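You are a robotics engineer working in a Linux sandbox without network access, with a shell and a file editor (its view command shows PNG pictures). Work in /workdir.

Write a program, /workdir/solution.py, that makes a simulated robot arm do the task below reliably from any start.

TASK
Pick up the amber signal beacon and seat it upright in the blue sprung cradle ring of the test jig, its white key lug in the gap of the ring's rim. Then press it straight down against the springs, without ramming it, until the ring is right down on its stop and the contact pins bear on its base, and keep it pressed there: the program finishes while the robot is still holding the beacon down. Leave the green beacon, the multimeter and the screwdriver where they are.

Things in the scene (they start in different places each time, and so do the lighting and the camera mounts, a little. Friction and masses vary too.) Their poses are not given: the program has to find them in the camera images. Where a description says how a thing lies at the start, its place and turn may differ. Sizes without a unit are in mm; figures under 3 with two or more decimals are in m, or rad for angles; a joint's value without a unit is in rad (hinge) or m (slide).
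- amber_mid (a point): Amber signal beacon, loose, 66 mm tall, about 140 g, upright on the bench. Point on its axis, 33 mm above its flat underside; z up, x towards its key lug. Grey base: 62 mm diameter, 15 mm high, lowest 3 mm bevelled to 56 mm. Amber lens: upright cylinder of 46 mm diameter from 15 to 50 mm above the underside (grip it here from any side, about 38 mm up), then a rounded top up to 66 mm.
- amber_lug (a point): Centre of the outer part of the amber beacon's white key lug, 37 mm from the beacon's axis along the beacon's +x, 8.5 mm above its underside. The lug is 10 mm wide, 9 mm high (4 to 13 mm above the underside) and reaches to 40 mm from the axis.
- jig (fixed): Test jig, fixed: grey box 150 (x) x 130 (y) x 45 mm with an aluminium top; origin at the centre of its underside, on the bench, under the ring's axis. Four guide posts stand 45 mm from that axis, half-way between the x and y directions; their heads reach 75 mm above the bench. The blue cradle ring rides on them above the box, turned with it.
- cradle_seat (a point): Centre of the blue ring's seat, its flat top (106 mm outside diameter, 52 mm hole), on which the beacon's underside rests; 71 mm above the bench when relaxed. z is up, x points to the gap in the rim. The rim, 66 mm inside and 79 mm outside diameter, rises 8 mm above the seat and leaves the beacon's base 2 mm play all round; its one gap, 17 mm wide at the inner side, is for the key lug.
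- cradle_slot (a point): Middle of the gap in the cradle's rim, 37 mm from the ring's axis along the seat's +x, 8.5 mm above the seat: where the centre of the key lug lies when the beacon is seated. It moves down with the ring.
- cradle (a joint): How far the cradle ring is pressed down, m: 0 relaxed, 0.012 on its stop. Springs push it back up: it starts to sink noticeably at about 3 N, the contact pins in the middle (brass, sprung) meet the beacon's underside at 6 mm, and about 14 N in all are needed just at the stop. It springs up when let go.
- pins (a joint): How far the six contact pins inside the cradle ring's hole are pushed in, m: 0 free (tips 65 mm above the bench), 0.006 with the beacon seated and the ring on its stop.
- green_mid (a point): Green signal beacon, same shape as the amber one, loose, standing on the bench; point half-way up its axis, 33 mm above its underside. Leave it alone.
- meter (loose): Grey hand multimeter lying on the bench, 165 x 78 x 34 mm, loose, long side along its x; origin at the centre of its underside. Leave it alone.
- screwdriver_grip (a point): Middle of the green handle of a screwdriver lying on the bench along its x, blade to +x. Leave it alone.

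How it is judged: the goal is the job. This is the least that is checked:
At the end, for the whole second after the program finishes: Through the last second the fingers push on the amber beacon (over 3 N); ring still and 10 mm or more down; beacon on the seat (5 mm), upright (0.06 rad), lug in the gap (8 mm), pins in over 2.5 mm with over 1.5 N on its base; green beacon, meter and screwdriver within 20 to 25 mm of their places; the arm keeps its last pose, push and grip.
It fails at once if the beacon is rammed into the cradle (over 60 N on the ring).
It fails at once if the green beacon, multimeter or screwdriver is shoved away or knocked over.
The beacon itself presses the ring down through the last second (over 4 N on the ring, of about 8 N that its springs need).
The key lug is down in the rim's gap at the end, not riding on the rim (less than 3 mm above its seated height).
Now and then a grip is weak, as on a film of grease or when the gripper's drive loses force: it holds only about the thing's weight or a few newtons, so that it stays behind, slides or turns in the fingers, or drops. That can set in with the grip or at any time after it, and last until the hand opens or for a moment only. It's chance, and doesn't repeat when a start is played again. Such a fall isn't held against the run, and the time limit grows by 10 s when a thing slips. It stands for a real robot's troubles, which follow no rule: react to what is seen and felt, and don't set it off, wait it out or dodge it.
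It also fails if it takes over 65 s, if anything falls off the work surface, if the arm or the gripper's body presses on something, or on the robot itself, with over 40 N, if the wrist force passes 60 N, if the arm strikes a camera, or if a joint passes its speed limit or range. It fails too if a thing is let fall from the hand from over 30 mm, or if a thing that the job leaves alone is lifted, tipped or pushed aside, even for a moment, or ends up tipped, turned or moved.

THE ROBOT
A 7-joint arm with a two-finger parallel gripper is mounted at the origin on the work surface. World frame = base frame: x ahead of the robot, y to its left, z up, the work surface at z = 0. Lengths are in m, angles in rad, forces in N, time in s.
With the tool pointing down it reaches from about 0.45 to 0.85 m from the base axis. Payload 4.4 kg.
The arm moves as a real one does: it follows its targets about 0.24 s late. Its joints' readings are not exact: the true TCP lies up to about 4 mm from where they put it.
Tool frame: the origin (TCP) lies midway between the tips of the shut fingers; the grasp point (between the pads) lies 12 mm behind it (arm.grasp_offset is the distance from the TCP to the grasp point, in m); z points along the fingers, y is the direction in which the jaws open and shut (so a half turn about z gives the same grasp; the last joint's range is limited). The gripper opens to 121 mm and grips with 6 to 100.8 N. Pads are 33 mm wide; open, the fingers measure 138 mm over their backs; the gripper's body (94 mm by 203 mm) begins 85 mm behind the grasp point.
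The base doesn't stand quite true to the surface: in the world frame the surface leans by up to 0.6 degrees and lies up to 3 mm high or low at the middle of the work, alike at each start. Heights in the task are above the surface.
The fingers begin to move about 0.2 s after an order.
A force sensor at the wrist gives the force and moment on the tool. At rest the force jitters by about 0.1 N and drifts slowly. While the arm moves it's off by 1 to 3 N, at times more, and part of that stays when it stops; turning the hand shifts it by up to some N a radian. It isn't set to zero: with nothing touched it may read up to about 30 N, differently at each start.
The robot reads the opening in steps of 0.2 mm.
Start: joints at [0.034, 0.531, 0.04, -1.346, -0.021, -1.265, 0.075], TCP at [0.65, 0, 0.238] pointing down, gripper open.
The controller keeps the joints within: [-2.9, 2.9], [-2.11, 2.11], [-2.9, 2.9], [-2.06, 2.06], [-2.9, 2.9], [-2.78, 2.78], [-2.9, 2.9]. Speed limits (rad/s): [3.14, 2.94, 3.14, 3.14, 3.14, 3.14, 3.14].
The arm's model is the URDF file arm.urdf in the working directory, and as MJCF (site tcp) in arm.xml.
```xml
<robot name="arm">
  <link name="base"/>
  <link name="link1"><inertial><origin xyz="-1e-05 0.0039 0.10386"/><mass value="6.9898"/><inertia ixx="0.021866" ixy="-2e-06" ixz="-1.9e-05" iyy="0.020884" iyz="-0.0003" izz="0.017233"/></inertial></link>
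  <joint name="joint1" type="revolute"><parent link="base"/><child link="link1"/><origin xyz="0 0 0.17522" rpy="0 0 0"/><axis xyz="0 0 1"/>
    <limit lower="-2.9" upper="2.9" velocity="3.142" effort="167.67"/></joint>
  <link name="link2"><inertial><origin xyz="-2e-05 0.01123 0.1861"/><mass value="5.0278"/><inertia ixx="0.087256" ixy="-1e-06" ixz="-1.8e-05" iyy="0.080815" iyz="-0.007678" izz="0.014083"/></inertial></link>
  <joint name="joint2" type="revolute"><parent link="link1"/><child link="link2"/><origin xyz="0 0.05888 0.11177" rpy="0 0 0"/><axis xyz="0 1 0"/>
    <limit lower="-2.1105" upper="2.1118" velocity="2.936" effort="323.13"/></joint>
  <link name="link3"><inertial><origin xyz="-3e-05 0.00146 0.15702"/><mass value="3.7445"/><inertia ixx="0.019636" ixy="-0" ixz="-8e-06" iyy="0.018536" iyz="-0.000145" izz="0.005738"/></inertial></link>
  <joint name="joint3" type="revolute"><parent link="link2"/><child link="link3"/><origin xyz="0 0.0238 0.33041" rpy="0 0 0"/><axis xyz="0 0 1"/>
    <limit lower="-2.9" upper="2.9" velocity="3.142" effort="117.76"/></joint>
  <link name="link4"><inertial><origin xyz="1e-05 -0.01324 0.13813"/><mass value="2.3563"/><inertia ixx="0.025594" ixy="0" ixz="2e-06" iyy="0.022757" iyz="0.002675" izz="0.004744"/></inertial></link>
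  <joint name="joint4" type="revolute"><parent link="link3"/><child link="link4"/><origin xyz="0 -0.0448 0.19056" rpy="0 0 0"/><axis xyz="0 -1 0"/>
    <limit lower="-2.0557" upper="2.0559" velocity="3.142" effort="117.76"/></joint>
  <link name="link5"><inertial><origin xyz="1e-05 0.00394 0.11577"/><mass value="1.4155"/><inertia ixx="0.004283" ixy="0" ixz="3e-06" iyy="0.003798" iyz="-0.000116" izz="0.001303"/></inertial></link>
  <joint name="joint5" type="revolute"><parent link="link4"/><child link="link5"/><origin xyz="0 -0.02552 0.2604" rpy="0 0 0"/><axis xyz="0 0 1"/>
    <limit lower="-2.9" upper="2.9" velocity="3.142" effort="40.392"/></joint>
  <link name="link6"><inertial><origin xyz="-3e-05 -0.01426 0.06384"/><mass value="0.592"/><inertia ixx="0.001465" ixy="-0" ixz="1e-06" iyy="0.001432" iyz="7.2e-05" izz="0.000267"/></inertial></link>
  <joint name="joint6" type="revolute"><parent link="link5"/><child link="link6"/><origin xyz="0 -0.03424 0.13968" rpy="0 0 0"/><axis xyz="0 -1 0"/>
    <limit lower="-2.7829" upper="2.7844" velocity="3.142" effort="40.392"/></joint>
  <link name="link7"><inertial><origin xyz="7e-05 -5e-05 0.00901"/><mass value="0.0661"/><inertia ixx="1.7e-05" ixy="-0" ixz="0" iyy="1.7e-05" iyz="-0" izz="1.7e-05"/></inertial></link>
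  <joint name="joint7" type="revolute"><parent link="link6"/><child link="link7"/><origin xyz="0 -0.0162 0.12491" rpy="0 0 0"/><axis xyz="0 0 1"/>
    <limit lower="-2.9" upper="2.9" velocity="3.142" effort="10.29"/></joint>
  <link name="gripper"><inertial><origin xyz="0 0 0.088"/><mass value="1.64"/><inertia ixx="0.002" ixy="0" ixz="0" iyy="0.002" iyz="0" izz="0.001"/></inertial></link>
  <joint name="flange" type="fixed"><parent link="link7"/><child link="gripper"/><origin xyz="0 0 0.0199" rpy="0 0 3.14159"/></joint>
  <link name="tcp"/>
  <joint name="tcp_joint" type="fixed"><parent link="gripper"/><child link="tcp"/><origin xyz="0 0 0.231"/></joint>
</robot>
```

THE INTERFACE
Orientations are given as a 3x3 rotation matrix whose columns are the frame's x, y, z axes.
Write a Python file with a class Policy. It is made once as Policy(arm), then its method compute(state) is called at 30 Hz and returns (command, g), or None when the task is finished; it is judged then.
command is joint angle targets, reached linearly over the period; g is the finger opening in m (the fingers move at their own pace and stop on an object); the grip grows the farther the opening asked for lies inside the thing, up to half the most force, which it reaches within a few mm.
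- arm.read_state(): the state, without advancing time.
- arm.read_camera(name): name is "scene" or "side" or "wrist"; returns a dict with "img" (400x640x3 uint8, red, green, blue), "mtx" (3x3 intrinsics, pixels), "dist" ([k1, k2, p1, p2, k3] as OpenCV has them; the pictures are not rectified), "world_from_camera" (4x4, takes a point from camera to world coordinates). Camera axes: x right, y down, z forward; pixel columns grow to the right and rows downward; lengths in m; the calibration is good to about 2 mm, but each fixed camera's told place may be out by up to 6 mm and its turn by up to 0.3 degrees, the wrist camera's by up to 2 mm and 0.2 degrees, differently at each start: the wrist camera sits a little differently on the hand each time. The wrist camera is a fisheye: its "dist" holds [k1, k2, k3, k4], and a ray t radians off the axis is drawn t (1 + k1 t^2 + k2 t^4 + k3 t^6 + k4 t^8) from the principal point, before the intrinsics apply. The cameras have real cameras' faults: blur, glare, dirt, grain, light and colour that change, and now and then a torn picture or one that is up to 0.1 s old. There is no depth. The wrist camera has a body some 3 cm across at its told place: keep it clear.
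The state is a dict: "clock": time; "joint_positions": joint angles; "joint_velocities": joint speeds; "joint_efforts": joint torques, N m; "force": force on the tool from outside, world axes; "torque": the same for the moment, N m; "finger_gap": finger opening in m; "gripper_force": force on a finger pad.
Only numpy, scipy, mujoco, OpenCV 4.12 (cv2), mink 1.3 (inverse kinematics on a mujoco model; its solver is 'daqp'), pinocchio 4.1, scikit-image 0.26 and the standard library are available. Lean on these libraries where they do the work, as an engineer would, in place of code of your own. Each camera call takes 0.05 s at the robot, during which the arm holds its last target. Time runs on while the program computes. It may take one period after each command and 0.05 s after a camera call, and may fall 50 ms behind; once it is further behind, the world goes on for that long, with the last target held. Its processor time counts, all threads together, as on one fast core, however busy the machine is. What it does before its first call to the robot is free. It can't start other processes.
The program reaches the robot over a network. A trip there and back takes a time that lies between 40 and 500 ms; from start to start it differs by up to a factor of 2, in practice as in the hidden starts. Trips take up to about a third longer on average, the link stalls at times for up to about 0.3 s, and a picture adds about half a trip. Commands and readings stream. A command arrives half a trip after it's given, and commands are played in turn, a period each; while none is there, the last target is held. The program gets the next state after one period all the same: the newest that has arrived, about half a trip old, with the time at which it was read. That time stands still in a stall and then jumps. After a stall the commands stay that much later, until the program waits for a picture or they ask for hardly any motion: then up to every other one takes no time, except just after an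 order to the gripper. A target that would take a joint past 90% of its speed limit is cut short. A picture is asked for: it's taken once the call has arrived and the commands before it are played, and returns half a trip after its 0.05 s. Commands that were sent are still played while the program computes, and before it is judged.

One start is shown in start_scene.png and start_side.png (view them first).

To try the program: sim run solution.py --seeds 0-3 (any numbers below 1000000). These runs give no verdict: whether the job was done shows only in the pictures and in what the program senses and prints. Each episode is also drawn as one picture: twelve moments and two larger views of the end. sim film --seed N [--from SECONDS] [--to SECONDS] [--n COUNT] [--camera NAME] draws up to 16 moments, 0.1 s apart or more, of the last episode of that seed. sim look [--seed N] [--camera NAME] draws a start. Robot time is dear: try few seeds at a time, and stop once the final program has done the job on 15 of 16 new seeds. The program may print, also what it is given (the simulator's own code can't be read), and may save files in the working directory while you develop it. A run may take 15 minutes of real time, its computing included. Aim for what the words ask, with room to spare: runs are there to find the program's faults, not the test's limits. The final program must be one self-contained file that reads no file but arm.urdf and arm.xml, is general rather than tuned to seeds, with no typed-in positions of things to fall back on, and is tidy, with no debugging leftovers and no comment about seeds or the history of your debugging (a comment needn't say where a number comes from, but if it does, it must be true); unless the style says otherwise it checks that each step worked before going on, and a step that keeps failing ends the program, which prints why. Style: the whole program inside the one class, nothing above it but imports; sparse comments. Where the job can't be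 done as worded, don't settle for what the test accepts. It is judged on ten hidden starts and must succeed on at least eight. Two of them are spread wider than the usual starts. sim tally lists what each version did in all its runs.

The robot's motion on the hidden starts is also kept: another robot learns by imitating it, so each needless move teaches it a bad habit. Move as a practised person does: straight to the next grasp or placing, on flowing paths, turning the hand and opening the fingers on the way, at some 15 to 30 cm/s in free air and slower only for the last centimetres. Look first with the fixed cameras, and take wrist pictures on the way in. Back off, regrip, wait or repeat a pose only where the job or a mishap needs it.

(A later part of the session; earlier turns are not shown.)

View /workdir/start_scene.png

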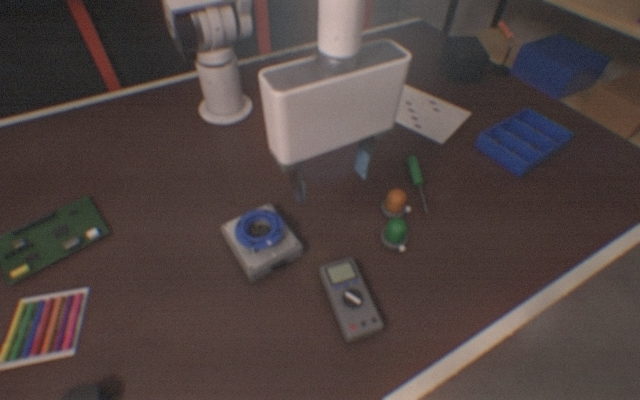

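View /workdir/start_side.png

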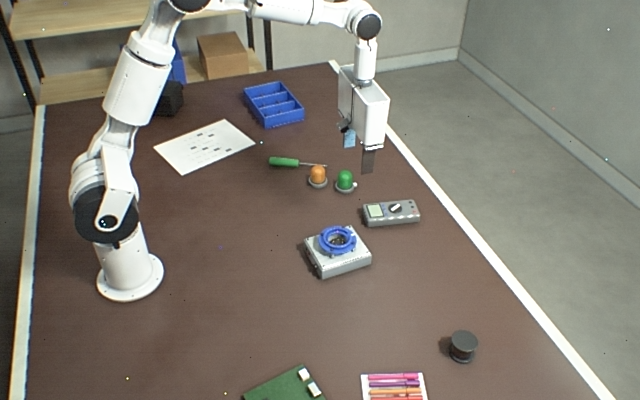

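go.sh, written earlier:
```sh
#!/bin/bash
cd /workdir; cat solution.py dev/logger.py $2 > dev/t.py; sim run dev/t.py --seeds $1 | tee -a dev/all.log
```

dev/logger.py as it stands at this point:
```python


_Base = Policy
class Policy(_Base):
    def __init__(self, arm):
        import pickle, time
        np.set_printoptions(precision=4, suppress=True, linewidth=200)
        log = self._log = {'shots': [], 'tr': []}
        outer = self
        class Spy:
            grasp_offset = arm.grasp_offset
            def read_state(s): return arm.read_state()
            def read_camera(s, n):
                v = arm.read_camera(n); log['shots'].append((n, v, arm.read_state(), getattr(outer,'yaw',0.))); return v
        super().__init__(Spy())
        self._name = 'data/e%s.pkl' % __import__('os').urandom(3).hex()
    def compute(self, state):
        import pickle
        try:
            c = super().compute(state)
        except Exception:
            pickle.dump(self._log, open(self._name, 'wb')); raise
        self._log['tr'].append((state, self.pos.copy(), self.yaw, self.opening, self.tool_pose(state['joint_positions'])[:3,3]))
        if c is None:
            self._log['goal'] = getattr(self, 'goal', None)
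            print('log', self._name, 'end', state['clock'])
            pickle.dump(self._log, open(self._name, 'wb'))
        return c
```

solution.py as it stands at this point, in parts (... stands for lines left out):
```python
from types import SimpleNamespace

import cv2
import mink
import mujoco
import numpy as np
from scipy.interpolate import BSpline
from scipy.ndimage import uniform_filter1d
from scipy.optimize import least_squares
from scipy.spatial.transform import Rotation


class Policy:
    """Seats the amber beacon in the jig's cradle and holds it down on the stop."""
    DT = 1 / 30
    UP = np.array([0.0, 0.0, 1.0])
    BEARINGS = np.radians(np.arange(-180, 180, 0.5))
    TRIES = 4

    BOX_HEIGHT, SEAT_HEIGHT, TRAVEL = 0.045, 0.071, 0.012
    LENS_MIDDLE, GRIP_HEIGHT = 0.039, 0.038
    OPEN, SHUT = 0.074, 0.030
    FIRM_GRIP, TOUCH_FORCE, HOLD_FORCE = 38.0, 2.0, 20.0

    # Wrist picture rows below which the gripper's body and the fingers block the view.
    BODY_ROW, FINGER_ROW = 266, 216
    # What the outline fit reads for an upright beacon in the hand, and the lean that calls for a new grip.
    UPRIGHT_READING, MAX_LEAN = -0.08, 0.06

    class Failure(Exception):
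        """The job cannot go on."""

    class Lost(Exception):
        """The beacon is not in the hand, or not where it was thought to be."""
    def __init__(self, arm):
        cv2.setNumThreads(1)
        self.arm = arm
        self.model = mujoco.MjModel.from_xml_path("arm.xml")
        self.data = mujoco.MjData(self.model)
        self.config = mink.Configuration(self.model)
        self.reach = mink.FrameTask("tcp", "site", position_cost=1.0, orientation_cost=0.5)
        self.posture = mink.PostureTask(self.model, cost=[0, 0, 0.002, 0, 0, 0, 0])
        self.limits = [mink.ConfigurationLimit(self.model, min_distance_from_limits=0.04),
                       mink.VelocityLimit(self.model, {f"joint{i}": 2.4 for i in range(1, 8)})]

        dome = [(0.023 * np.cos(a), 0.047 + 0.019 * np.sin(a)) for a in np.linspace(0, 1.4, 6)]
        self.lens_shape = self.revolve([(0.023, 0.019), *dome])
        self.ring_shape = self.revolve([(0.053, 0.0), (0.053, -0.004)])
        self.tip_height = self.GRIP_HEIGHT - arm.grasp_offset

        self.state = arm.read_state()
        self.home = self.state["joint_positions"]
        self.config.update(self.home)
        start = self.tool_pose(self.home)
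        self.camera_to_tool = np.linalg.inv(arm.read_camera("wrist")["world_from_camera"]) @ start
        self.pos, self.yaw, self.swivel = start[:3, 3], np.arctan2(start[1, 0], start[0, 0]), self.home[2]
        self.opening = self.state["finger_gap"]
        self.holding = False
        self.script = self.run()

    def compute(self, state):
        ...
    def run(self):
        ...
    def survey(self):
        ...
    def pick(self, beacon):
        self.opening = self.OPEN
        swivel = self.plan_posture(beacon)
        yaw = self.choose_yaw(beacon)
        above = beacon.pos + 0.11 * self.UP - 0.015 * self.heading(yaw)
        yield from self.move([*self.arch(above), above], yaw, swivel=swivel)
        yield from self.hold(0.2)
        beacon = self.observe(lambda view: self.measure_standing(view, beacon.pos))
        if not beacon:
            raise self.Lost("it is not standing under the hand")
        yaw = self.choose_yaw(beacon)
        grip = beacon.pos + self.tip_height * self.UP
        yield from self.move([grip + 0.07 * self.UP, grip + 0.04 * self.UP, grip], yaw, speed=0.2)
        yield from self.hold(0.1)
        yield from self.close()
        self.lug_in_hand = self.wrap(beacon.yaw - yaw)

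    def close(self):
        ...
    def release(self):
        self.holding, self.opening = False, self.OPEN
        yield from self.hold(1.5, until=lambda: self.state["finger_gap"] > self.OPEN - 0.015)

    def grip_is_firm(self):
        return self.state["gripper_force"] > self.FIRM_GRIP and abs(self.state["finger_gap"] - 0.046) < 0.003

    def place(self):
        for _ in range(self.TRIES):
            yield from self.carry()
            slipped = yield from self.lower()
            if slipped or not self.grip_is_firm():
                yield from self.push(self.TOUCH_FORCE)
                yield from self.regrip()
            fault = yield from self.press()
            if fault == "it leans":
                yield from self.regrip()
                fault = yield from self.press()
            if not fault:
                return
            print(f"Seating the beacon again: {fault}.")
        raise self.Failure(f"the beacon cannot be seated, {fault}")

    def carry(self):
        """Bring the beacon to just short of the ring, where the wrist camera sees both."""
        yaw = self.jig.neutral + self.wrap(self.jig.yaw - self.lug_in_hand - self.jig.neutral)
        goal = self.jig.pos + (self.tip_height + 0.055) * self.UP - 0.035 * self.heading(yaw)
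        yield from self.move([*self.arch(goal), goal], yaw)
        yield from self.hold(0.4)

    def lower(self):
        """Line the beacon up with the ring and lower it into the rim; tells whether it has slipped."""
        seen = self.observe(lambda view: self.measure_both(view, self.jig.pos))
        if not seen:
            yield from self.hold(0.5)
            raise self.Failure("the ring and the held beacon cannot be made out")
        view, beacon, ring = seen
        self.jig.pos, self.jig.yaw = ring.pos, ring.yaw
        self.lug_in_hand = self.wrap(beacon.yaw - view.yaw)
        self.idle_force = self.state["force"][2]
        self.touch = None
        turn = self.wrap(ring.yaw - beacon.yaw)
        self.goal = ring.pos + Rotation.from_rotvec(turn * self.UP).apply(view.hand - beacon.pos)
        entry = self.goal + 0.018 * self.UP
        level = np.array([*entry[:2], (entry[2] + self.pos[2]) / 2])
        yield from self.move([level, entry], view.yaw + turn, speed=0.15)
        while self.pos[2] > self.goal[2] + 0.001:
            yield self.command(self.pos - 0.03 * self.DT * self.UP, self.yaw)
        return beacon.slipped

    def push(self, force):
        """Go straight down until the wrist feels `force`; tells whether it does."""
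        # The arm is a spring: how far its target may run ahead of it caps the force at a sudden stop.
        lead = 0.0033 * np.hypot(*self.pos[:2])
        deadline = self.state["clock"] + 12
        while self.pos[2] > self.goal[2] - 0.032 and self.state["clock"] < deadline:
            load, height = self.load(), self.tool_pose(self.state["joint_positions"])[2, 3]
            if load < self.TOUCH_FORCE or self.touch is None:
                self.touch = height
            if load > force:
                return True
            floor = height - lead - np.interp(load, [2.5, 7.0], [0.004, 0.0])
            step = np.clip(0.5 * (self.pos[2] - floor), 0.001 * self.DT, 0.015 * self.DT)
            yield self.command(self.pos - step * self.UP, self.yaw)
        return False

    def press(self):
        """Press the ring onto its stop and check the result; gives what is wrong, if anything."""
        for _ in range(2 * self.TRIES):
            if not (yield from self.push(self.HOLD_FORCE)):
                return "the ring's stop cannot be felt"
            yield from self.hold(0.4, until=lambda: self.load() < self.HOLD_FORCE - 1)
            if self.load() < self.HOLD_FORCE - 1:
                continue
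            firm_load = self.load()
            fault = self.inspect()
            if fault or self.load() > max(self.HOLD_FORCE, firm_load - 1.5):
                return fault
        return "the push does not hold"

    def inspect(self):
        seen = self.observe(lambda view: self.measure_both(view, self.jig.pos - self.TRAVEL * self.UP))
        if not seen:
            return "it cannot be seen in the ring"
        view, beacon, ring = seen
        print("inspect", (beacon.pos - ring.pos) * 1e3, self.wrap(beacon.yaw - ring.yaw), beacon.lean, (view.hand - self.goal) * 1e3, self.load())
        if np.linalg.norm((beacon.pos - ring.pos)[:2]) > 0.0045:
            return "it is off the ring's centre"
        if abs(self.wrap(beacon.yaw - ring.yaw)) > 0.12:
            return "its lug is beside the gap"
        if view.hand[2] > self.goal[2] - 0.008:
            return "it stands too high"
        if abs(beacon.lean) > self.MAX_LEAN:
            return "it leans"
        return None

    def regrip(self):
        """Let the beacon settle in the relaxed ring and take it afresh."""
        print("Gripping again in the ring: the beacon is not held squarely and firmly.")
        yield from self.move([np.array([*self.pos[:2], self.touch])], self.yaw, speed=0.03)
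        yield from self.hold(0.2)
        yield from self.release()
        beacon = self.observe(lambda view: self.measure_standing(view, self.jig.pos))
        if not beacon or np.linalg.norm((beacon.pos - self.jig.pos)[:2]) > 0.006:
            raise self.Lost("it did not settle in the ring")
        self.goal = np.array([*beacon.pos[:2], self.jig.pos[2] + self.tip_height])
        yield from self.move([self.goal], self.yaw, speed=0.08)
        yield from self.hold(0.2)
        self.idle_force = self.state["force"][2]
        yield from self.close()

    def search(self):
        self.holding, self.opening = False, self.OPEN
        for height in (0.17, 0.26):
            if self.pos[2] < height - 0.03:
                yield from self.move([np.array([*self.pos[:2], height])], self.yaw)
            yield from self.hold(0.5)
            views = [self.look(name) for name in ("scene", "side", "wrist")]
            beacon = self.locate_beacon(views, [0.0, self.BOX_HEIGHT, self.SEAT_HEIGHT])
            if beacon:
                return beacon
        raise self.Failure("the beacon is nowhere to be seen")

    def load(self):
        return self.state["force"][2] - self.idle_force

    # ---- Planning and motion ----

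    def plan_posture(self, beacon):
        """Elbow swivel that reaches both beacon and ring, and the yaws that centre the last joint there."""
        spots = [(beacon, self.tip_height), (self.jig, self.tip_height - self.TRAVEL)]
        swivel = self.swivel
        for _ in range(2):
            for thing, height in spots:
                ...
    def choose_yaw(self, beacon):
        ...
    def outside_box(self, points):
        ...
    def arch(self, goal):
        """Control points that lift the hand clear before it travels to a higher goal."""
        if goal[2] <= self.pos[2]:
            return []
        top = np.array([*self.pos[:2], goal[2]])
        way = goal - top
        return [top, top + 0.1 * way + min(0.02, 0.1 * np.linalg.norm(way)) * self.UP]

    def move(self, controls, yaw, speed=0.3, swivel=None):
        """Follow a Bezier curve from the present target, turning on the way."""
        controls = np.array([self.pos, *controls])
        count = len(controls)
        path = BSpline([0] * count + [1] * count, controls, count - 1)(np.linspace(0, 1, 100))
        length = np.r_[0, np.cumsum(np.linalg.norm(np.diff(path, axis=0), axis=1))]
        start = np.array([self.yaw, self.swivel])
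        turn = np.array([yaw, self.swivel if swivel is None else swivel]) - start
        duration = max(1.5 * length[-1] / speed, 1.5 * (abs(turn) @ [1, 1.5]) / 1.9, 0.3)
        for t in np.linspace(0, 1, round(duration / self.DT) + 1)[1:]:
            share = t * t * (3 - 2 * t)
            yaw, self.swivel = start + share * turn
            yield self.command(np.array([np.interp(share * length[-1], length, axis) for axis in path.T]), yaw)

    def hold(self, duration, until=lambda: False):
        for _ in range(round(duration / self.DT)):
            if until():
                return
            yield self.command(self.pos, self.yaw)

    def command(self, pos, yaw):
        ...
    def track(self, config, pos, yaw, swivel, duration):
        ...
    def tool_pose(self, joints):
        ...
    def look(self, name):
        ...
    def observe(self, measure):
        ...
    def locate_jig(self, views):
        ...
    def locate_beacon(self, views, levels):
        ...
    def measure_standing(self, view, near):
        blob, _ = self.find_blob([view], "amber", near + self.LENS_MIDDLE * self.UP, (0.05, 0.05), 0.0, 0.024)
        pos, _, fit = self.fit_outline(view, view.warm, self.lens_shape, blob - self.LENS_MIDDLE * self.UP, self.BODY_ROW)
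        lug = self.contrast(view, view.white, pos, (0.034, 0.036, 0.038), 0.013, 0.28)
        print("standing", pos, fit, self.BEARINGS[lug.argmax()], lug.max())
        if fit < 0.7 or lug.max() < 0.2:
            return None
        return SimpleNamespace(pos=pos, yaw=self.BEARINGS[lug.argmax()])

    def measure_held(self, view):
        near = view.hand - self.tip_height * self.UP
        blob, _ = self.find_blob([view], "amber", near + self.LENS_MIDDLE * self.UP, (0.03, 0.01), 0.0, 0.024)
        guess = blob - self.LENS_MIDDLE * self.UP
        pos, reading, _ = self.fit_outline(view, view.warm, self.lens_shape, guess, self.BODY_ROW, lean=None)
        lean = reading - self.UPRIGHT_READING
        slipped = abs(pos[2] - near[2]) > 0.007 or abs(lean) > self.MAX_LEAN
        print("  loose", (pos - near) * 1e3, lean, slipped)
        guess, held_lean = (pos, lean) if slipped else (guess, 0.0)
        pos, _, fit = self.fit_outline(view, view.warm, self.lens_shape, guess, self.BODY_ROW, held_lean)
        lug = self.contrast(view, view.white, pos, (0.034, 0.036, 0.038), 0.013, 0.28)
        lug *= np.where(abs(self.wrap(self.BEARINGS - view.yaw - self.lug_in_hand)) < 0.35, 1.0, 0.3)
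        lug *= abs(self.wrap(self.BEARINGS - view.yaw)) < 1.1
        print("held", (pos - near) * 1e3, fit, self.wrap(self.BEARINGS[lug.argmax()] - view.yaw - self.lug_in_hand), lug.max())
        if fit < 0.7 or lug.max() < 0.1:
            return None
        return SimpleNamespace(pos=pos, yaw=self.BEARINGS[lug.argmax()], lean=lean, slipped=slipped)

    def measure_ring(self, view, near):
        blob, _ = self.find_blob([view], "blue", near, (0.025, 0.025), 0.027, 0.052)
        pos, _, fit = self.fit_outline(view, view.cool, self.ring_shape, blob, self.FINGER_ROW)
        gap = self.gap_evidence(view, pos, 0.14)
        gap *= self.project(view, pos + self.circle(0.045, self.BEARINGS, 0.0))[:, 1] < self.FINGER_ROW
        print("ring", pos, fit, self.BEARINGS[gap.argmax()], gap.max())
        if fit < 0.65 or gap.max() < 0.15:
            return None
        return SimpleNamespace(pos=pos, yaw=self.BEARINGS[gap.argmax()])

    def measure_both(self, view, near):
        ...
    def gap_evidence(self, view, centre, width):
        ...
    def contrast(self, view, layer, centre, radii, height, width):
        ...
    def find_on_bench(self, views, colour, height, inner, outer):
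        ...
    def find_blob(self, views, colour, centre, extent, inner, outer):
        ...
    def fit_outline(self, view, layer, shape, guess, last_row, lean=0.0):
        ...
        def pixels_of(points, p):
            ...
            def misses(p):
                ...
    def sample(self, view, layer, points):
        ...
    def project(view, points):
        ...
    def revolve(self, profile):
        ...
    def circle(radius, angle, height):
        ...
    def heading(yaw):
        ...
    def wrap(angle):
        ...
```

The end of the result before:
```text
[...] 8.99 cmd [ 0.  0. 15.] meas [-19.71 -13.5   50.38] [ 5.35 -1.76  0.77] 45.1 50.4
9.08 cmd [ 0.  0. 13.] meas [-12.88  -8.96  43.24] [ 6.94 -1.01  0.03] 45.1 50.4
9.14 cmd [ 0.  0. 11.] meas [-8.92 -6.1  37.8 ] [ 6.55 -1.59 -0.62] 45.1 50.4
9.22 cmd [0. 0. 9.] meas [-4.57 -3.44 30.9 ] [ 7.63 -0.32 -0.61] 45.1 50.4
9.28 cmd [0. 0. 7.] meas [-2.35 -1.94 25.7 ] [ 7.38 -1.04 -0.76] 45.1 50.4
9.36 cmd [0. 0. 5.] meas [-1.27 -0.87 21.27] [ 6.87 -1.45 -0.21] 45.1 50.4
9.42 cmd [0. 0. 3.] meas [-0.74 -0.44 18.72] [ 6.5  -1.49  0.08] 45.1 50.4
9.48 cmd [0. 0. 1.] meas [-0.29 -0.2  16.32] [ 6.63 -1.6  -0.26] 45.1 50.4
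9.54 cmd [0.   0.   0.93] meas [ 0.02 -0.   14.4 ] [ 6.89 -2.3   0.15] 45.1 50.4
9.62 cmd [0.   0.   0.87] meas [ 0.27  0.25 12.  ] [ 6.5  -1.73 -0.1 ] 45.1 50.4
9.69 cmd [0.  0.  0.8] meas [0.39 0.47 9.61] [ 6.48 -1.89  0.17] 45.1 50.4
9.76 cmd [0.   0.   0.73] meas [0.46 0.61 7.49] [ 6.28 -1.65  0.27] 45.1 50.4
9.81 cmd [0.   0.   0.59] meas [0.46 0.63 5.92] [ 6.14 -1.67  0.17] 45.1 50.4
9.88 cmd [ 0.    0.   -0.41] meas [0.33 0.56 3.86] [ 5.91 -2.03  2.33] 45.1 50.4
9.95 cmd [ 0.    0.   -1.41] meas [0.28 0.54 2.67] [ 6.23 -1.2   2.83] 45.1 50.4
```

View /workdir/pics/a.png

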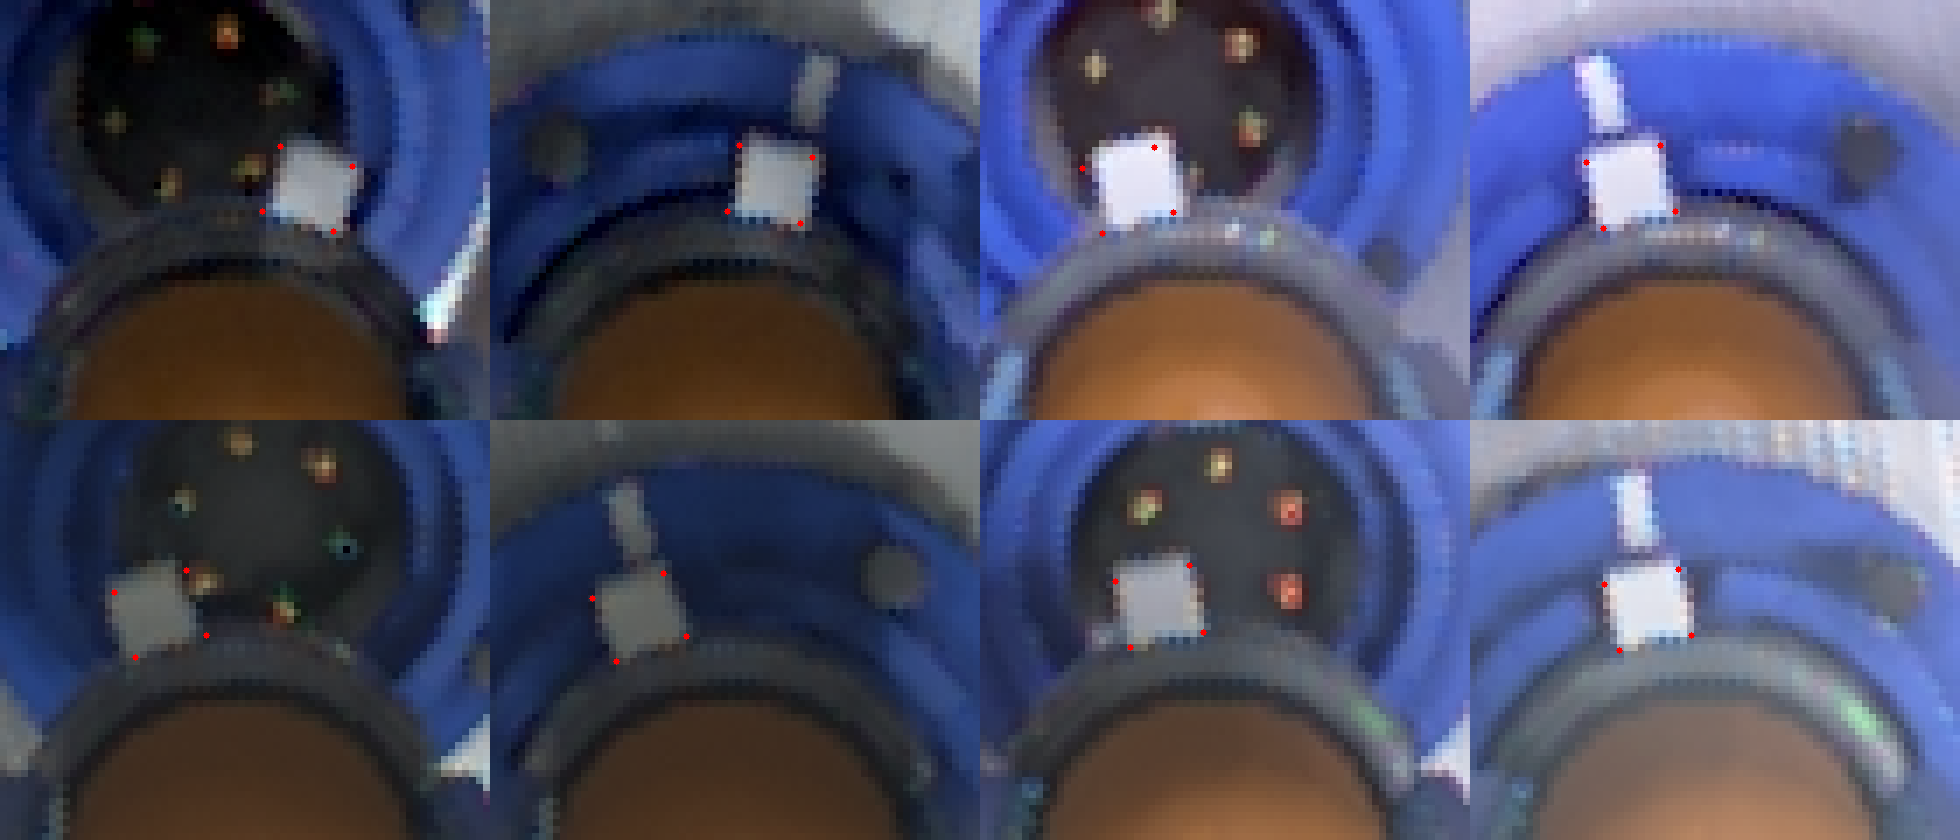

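```bash
cd /workdir; cat > dev/l2.py <<'E'
import sys;sys.path.insert(0,'.')
import pickle,glob,numpy as np,time,io,contextlib,cv2
from scipy.ndimage import gaussian_filter1d
from solution import Policy
np.set_printoptions(precision=3,suppress=True,linewidth=200)
class A:
    grasp_offset=.012
    def read_state(s): return st
    def read_camera(s,n): return cur
O=[]
for f in glob.glob('data/e??????.pkl'):
    L=pickle.load(open(f,'rb'));W=[s for s in L['shots'] if s[0]=='wrist']
    if len(W)!=4: continue
    cur,st=W[0][1:3];P=Policy(A());o=[]
    P.lens_shape=P.revolve([(.023,.019)]+[(.023*np.cos(x),.0485+.0175*np.sin(x)) for x in np.linspace(0,1.4,6)])
    for k in (2,-1):
        _,cur,st,P.yaw=W[k];v=P.look('wrist');P.lug_in_hand=0
        with contextlib.redirect_stdout(io.StringIO()): b=P.measure_held(v)
        near=abs(P.wrap(P.BEARINGS-b.yaw))<.12
        pts=b.pos+P.circle(np.linspace(.033,.039,7)[:,None],P.BEARINGS,.013);S=P.sample(v,v.white,pts)
        r=[b.yaw]
        for prof in (np.median(S,0),np.exp(S).mean(0),np.exp(np.median(S,0))):
            g=gaussian_filter1d(prof,3,order=1,mode='wrap');sc=(np.roll(g,17)-np.roll(g,-17))*near
            r.append(P.BEARINGS[sc.argmax()])
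        o.append(np.r_[np.array(r)-v.yaw,b.lean])
    z0=W[2][2]['force'][2];tr=[t for t in L['tr'] if t[0]['clock']>W[2][2]['clock']]
    h=np.array([t[4][2] for t in tr]);F=np.array([t[0]['force'][2] for t in tr])-z0
    e=np.r_[o[1][:4]-o[0][:4],o[0][4],o[1][4],F[h>h[-1]+.001][-1],F[(h>h[-1]+.0135)&(h<h[-1]+.02)].mean(),abs(F[(h>h[-1]+.0135)&(h<h[-1]+.02)]).max()];O.append(e);print(f,e)
print(np.median(abs(np.array(O)),0),np.mean(O,0),np.std(O,0))
E
python dev/l2.py
```

```text
data/ea1955f.pkl [-0.035  0.     0.009  0.009 -0.     0.032 13.43  -0.129  0.651]
data/eb7412d.pkl [-0.009 -0.009 -0.009 -0.009  0.051  0.069 13.469  0.271  0.572]
data/e00142c.pkl [ 0.043  0.008  0.017  0.008  0.037  0.07  13.333 -0.107  0.199]
data/ec37c01.pkl [-0.053 -0.001 -0.001 -0.001 -0.02   0.032 13.537  0.281  0.915]
data/eb5da3b.pkl [-0.009 -0.009 -0.    -0.    -0.034 -0.007 13.133 -0.278  0.798]
data/ef793ce.pkl [ 0.008 -0.026 -0.018 -0.018  0.04   0.066 13.317 -0.136  0.216]
data/ee829c5.pkl [ 0.113  0.113  0.113  0.113  0.016  0.069 13.469  0.37   0.493]
data/e6496c3.pkl [-0.    -0.    -0.    -0.    -0.013  0.039 13.555  0.341  0.598]
data/e442e95.pkl [ 0.017 -0.009  0.008 -0.     0.001  0.03  13.298 -0.278  0.549]
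data/ea02a13.pkl [ 0.043 -0.    -0.     0.008 -0.004  0.04  13.416  0.256  0.607]
data/e364dad.pkl [ 0.     0.018  0.     0.009 -0.005  0.021 13.481 -0.016  0.272]
data/e20f8f4.pkl [-0.018 -0.    -0.    -0.     0.003  0.013 13.132  0.148  0.374]
data/e6f43d2.pkl [-0.    -0.009 -0.009 -0.009  0.014  0.019 13.562 -0.118  0.344]
data/ebb7e8f.pkl [-0.    -0.009 -0.    -0.    -0.018  0.036 13.335 -0.084  0.341]
data/ed019e1.pkl [ 0.035 -0.009 -0.    -0.     0.006  0.022 13.413 -0.166  0.412]
data/e8604d2.pkl [-0.    -0.    -0.    -0.     0.01   0.035 13.258 -0.014  0.261]
[ 0.013  0.009  0.001  0.004  0.014  0.034 13.415  0.157  0.453] [ 0.008  0.004  0.007  0.007  0.005  0.037 13.384  0.021  0.475] [0.037 0.03  0.029 0.028 0.022 0.022 0.13  0.214 0.202]
```

```bash
cd /workdir; python - <<'E'
s=open('solution.py').read()
def R(a,b):
    global s
    assert s.count(a)==1,a
    s=s.replace(a,b)
def B(a,b,new):
    global s
    i=s.index(a);j=s.index(b,i);s=s[:i]+new+s[j:]
R("0.047 + 0.019 *","0.0485 + 0.0175 *")
R("-0.08, 0.06","-0.06, 0.08")
R("import uniform_filter1d","import gaussian_filter1d, uniform_filter1d")
R("FIRM_GRIP, TOUCH_FORCE, HOLD_FORCE = 38.0, 2.0, 20.0","FIRM_GRIP, TOUCH_FORCE, PINS_FORCE, HOLD_FORCE = 38.0, 2.0, 11.0, 20.0")
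B("    def place(self):","    def search(self):",'''    def place(self):
        for attempt in range(self.TRIES):
            yield from self.carry(0.035 + 0.008 * attempt)
            seen = self.observe(lambda view: self.measure_both(view, self.jig.pos))
            if seen:
                fault = yield from self.seat(*seen)
            else:
                fault = "it and the ring cannot be made out"
            if not fault:
                return
            print(f"The beacon is not seated: {fault}.")
        raise self.Failure("the beacon cannot be seated")

    def carry(self, setback):
        """Bring the beacon to just short of the ring, where the wrist camera sees both."""
        yaw = self.jig.neutral + self.wrap(self.jig.yaw - self.lug_in_hand - self.jig.neutral)
        goal = self.jig.pos + (self.tip_height + 0.055) * self.UP - setback * self.heading(yaw)
        start, start_yaw = self.pos, self.yaw

        def weak_at_lift_off():
            return start is self.grip_pos and self.pos[2] < start[2] + 0.025 and not self.grip_is_firm()

        for _ in range(self.TRIES):
            if (yield from self.move([*self.arch(goal), goal], yaw, until=weak_at_lift_off)):
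                yield from self.hold(0.4)
                return
            print("Gripping again: the grip gave way at lift-off.")
            self.holding, self.opening = False, self.OPEN
            yield from self.move([start], start_yaw)
            yield from self.hold(0.2)
            yield from self.close()
        raise self.Failure("the grip keeps giving way")

    def seat(self, view, beacon, ring):
        """Line the beacon up with the ring, lower it and press it; gives what is wrong, if anything."""
        self.jig.pos, self.jig.yaw = ring.pos, ring.yaw
        self.lug_in_hand = self.wrap(beacon.yaw - view.yaw)
        self.idle_force = self.state["force"][2]
        turn = self.wrap(ring.yaw - beacon.yaw)
        self.seat_pos = ring.pos + Rotation.from_rotvec(turn * self.UP).apply(view.hand - beacon.pos)
        self.touch = self.seat_pos[2] + 0.008
        entry = self.seat_pos + 0.018 * self.UP
        level = np.array([*entry[:2], (entry[2] + self.pos[2]) / 2])
        yield from self.move([level, entry], view.yaw + turn, speed=0.15)
        while self.pos[2] > self.seat_pos[2] + 0.003:
            yield self.command(self.pos - 0.03 * self.DT * self.UP, self.yaw)

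        if beacon.slipped or not self.grip_is_firm():
            yield from self.push(self.TOUCH_FORCE)
            yield from self.regrip()
        fault, lean = yield from self.press()
        if not fault and abs(lean) > self.MAX_LEAN:
            yield from self.regrip()
            fault, _ = yield from self.press()
        return fault

    def push(self, force):
        """Go straight down until the wrist feels `force`; tells whether it does."""
        # The arm is a spring: how far its target may run ahead of it caps the force at a sudden stop.
        lead = 0.0033 * np.hypot(*self.pos[:2])
        deadline = self.state["clock"] + 12
        while self.pos[2] > self.seat_pos[2] - 0.032 and self.state["clock"] < deadline:
            load, height = self.load(), self.height()
            self.felt.append((height, load))
            if load < self.TOUCH_FORCE:
                self.touch = height
            if load > force:
                return True
            floor = min(self.touch - self.TRAVEL + 0.0005, height - lead - np.interp(load, [2.5, 7.0], [0.004, 0.0]))
            step = np.clip(0.3 * (self.pos[2] - floor), 0.001 * self.DT, 0.012 * self.DT)
            yield self.command(self.pos - step * self.UP, self.yaw)
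        return False

    def press(self):
        """Press the ring onto its stop and check the result; gives what is wrong, if anything, and the lean."""
        self.felt = []
        for _ in range(2 * self.TRIES):
            if not (yield from self.push(self.HOLD_FORCE)):
                return "the ring's stop cannot be felt", 0.0
            if not (yield from self.hold(0.4, until=lambda: self.load() < self.HOLD_FORCE - 1)):
                continue
            load = self.load()
            fault, lean = self.inspect()
            if fault or self.load() > max(self.HOLD_FORCE - 1, load - 1.5):
                return fault, lean
        return "the push does not hold", 0.0

    def inspect(self):
        # Just short of the stop, the load exceeds that of the ring's springs only if the pins bear.
        stop = self.height()
        before_stop = [load for height, load in self.felt if height > stop + 0.001]
        pins_felt = bool(before_stop) and before_stop[-1] > self.PINS_FORCE
        seen = self.observe(lambda view: self.measure_both(view, self.jig.pos - self.TRAVEL * self.UP))
        if not seen:
            return None if pins_felt else "it is neither seen nor felt on the pins", 0.0
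        view, beacon, ring = seen
        print("inspect", (beacon.pos - ring.pos) * 1e3, self.wrap(beacon.yaw - ring.yaw), beacon.lean, (view.hand - self.seat_pos) * 1e3, self.load(), before_stop[-1:])
        max_offset, max_turn = (0.005, 0.18) if pins_felt else (0.0022, 0.06)
        if np.linalg.norm((beacon.pos - ring.pos)[:2]) > max_offset:
            return "it is off the ring's centre", 0.0
        if abs(self.wrap(beacon.yaw - ring.yaw)) > max_turn:
            return "its lug is beside the gap", 0.0
        return None, beacon.lean

    def regrip(self):
        """Let the beacon settle in the relaxed ring and take it afresh."""
        print("Gripping again in the ring: the beacon is not held squarely and firmly.")
        yield from self.move([np.array([*self.pos[:2], self.touch])], self.yaw, speed=0.04)
        yield from self.hold(0.2)
        yield from self.release()
        beacon = self.observe(lambda view: self.measure_standing(view, self.jig.pos))
        if not beacon or np.linalg.norm((beacon.pos - self.jig.pos)[:2]) > 0.006:
            raise self.Lost("it did not settle in the ring")
        self.lug_in_hand = self.wrap(beacon.yaw - self.yaw)
        self.seat_pos = np.array([*beacon.pos[:2], self.jig.pos[2] + self.tip_height])
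        yield from self.move([self.seat_pos], self.yaw, speed=0.08)
        yield from self.hold(0.2)
        self.idle_force = self.state["force"][2]
        yield from self.close()
        self.touch = self.height()

''')
R('''        return self.state["force"][2] - self.idle_force
''','''        return self.state["force"][2] - self.idle_force

    def height(self):
        return self.tool_pose(self.state["joint_positions"])[2, 3]
''')
R('''        self.lug_in_hand = self.wrap(beacon.yaw - yaw)

    def close''','''        self.grip_pos, self.lug_in_hand = self.pos, self.wrap(beacon.yaw - yaw)

    def close''')
R('''speed=0.3, swivel=None):
        """Follow a Bezier curve from the present target, turning on the way."""''','''speed=0.3, swivel=None, until=lambda: False):
        """Follow a Bezier curve from the present target, turning on the way; tells whether it got to the end."""''')
R('''            share = t * t''','''            if until():
                return False
            share = t * t''')
R('''for axis in path.T]), yaw)
''','''for axis in path.T]), yaw)
        return True
''')
R('''            if until():
                return
            yield self.command(self.pos, self.yaw)
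''','''            if until():
                return False
            yield self.command(self.pos, self.yaw)
        return True
''')
R("        self.holding = False\n        self.script","        self.holding, self.felt = False, []\n        self.script")
B('''        lug = self.contrast(view, view.white, pos, (0.034, 0.036, 0.038), 0.013, 0.28)
        print("standing"''',"    def measure_held",'''        yaw = self.measure_lug(view, pos, 1.0)
        print("standing", pos, fit, yaw)
        return SimpleNamespace(pos=pos, yaw=yaw) if fit > 0.7 and yaw is not None else None

''')
B('''        lug = self.contrast(view, view.white, pos, (0.034, 0.036, 0.038), 0.013, 0.28)
        lug *= np.where''',"    def measure_ring",'''        in_hand = self.wrap(self.BEARINGS - view.yaw)
        likely = np.where(abs(in_hand - self.lug_in_hand) < 0.35, 1.0, 0.4) * (abs(in_hand) < 1.1)
        yaw = self.measure_lug(view, pos, likely)
        if fit < 0.7 or yaw is None:
            return None
        print("held", (pos - near) * 1e3, fit, self.wrap(yaw - view.yaw - self.lug_in_hand))
        return SimpleNamespace(pos=pos, yaw=yaw, lean=lean, slipped=slipped)

    def measure_lug(self, view, centre, likely):
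        """Bearing of the white lug: found by its brightness, then centred between its two edges."""
        radii = np.linspace(0.033, 0.039, 7)
        lug = likely * self.contrast(view, view.white, centre, radii[1:-1], 0.013, 0.28)
        if lug.max() < 0.15:
            return None
        points = centre + self.circle(radii[:, None], self.BEARINGS, 0.013)
        slope = gaussian_filter1d(np.exp(np.median(self.sample(view, view.white, points), 0)), 3, order=1, mode="wrap")
        half_width = round(0.15 / (self.BEARINGS[1] - self.BEARINGS[0]))
        edges = np.roll(slope, half_width) - np.roll(slope, -half_width)
        near = abs(self.wrap(self.BEARINGS - self.BEARINGS[lug.argmax()])) < 0.12
        return self.BEARINGS[near][edges[near].argmax()]

''')
open('solution.py','w').write(s)
E
sed -i "s/'goal', None/'seat_pos', None/" dev/logger.py
dev/go.sh 30-41 | grep -v -E "^    (jig|beacon|ring|standing|  loose)|drawn|printed"
```

```text
seed 30: ran (14.84 s, 0.09 s of it while the program computed)
  peaks (forces smoothed over 0.04 s; joint_speed as a share of its limit): {'wrist_N': 25.74, 'joint_speed': 0.57}
    held [-0.0359  0.4121 -0.0484] 0.9384615384615385 -0.0069015241540313355
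    held [-0.1128  0.2395 -1.257 ] 1.0 -6.631650664701283e-05
    inspect [ 0.3574 -0.0675  0.4026] -0.008726646259971549 0.004852479022811579 [  0.2791  -0.2911 -10.0021] 26.595234548783246 [np.float64(13.344541082653551)]
    Done: the beacon is seated and held down on the stop.
    log data/e5c962e.pkl end 13.125
seed 31: ran (11.93 s, 0.08 s of it while the program computed)
  peaks (forces smoothed over 0.04 s; joint_speed as a share of its limit): {'wrist_N': 23.57, 'joint_speed': 0.41}
    held [-0.034  -1.199  -1.2733] 1.0 0.002286041883869938
    held [-0.2555 -1.3433 -1.7973] 1.0 -0.00010458904983678963
    inspect [ 0.625  -0.1805 -0.8756] 0.0 0.02034056153211703 [  0.2326  -0.1331 -10.9819] 23.91832577639197 [np.float64(12.912070610259983)]
    Done: the beacon is seated and held down on the stop.
    log data/e4140d5.pkl end 10.3
seed 32: ran (12.41 s, 0.09 s of it while the program computed)
  peaks (forces smoothed over 0.04 s; joint_speed as a share of its limit): {'wrist_N': 25.96, 'joint_speed': 0.22}
    held [0.5062 0.7311 0.6255] 1.0 0.0050921108125212555
    held [0.4423 0.6848 0.1624] 1.0 -0.009255556982779467
    inspect [1.0792 0.1162 2.0857] 0.008726646259971549 0.04274618214279905 [ 0.2864  0.1525 -9.8099] 27.133545859421 [np.float64(13.356788977206524)]
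    Done: the beacon is seated and held down on the stop.
    log data/e480844.pkl end 10.725
seed 33: ran (12.73 s, 0.08 s of it while the program computed)
  peaks (forces smoothed over 0.04 s; joint_speed as a share of its limit): {'wrist_N': 24.26, 'joint_speed': 0.51}
    held [ 0.4866  0.1283 -1.6275] 0.9696969696969697 0.0013799352138494925
    held [ 0.3641  0.1345 -1.7227] 1.0 -1.4805827824648787e-05
    inspect [ 1.1805 -0.2438 -2.1526] 0.008726646259971549 0.0036659466371871605 [  0.3171  -0.0149 -12.1483] 24.423240842133087 [np.float64(13.192485450764224)]
    Done: the beacon is seated and held down on the stop.
    log data/eb0f175.pkl end 11.05
seed 34: ran (14.85 s, 0.07 s of it while the program computed)
  peaks (forces smoothed over 0.04 s; joint_speed as a share of its limit): {'wrist_N': 26.02, 'joint_speed': 0.53}
    Gripping again: the grip gave way at lift-off.
    held [ 1.5523  0.3547 -0.9281] 1.0 -0.19849932411332238
    held [ 1.5707  0.5938 -0.3226] 1.0 -0.00013792018914138282
    inspect [ 0.675   0.0179 -0.4716] 0.0 -0.004265317812792616 [  0.0807  -0.0591 -12.5274] 26.74570871871443 [np.float64(13.463014244876309)]
    Done: the beacon is seated and held down on the stop.
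    log data/e416b8a.pkl end 13.0917
seed 35: ran (16.7 s, 0.07 s of it while the program computed)
  peaks (forces smoothed over 0.04 s; joint_speed as a share of its limit): {'wrist_N': 26.01, 'joint_speed': 0.73}
    held [-1.9161 -1.5076 -2.5061] 0.9841269841269841 0.0037592867132891783
    held [-1.9226 -1.5897 -3.0286] 0.9841269841269841 -0.0011065273232029327
    inspect [0.372  0.7913 1.9652] 0.0 -0.03657450351132392 [ 0.3071  0.136  -9.7103] 26.288053616641495 [np.float64(13.128259721159242)]
    Done: the beacon is seated and held down on the stop.
    log data/e68f99f.pkl end 15.0917
seed 36: ran (12.72 s, 0.08 s of it while the program computed)
  peaks (forces smoothed over 0.04 s; joint_speed as a share of its limit): {'wrist_N': 26.73, 'joint_speed': 0.17}
    held [-0.274  -0.0668 -2.3019] 0.9545454545454546 0.1658199575113639
    held [-0.6905  0.0383 -3.3248] 1.0 0.007340366383838948
    inspect [0.7696 0.237  0.1071] 0.017453292519943098 0.017075532883458047 [  0.3719   0.1407 -10.3548] 27.41716210729443 [np.float64(13.032982727941764)]
    Done: the beacon is seated and held down on the stop.
    log data/ee51d48.pkl end 11.1
seed 37: ran (13.93 s, 0.08 s of it while the program computed)
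  peaks (forces smoothed over 0.04 s; joint_speed as a share of its limit): {'wrist_N': 22.37, 'joint_speed': 0.54}
    held [ 0.5161  0.9947 -0.9121] 0.9848484848484849 0.012000550373732377
    held [ 0.6993  0.9818 -1.3769] 1.0 -0.0002073641695852224
    inspect [ 1.4014 -0.2403  1.2243] 0.017453292519943098 0.04185745274664015 [  0.4516  -0.0142 -10.2942] 22.925074041475664 [np.float64(13.146818959415297)]
    Done: the beacon is seated and held down on the stop.
    log data/e637cdd.pkl end 12.2167
seed 38: ran (15.03 s, 0.07 s of it while the program computed)
  peaks (forces smoothed over 0.04 s; joint_speed as a share of its limit): {'wrist_N': 26.53, 'joint_speed': 0.59}
    held [-1.8058 -1.7451 -0.4234] 0.9838709677419355 -0.004909439933742377
    held [-2.2948 -1.6198 -0.8059] 1.0 -0.0011911036444960388
    inspect [-0.1873 -0.0328 -2.0809] -0.008726646259971549 -0.02351741738431752 [  0.183    0.0681 -11.9924] 27.484560517312612 [np.float64(13.6664235463112)]
    Done: the beacon is seated and held down on the stop.
    log data/ecd0b4d.pkl end 13.3583
seed 39: ran (14.21 s, 0.07 s of it while the program computed)
  peaks (forces smoothed over 0.04 s; joint_speed as a share of its limit): {'wrist_N': 27.26, 'joint_speed': 0.2}
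    held [-0.7928 -0.9854 -1.8666] 0.9545454545454546 0.01732070243493622
    held [-1.1029 -0.8234 -1.9366] 0.9848484848484849 -0.009528376730445931
    inspect [ 0.6215  0.3844 -0.3713] -0.008726646259971549 -0.013481910728156715 [  0.3613   0.0912 -12.1176] 27.841697893578466 [np.float64(13.201394450431266)]
    Done: the beacon is seated and held down on the stop.
    log data/e87b285.pkl end 12.5
seed 40: ran (16.31 s, 0.12 s of it while the program computed)
  peaks (forces smoothed over 0.04 s; joint_speed as a share of its limit): {'wrist_N': 24.1, 'joint_speed': 0.6}
    held [-1.388   2.1079 -0.0754] 1.0 0.010333013867013907
    held [-1.3545  2.1666 -0.979 ] 1.0 -0.008594258889028428
    inspect [ 1.265  -0.0094 -0.0074] -0.017453292519943098 0.0035128222820201283 [  0.3794  -0.1852 -10.636 ] 24.693738915449504 [np.float64(13.492464763983104)]
    Done: the beacon is seated and held down on the stop.
    log data/e6cb333.pkl end 14.4417
seed 41: ran (16.74 s, 0.07 s of it while the program computed)
  peaks (forces smoothed over 0.04 s; joint_speed as a share of its limit): {'wrist_N': 26.26, 'joint_speed': 0.49}
    Gripping again: the grip gave way at lift-off.
    held [1.9791 0.9383 0.8914] 0.9852941176470589 -0.1252169964547929
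    held [1.8014 1.1492 0.2228] 1.0 0.008588776900043893
    inspect [-0.2557 -0.0968 -1.5249] 0.017453292519943098 0.020039843162094374 [  0.0115  -0.0797 -11.466 ] 26.948173811494595 [np.float64(13.464908663105103)]
    Done: the beacon is seated and held down on the stop.
    log data/ecc6519.pkl end 14.9417
12 run
```

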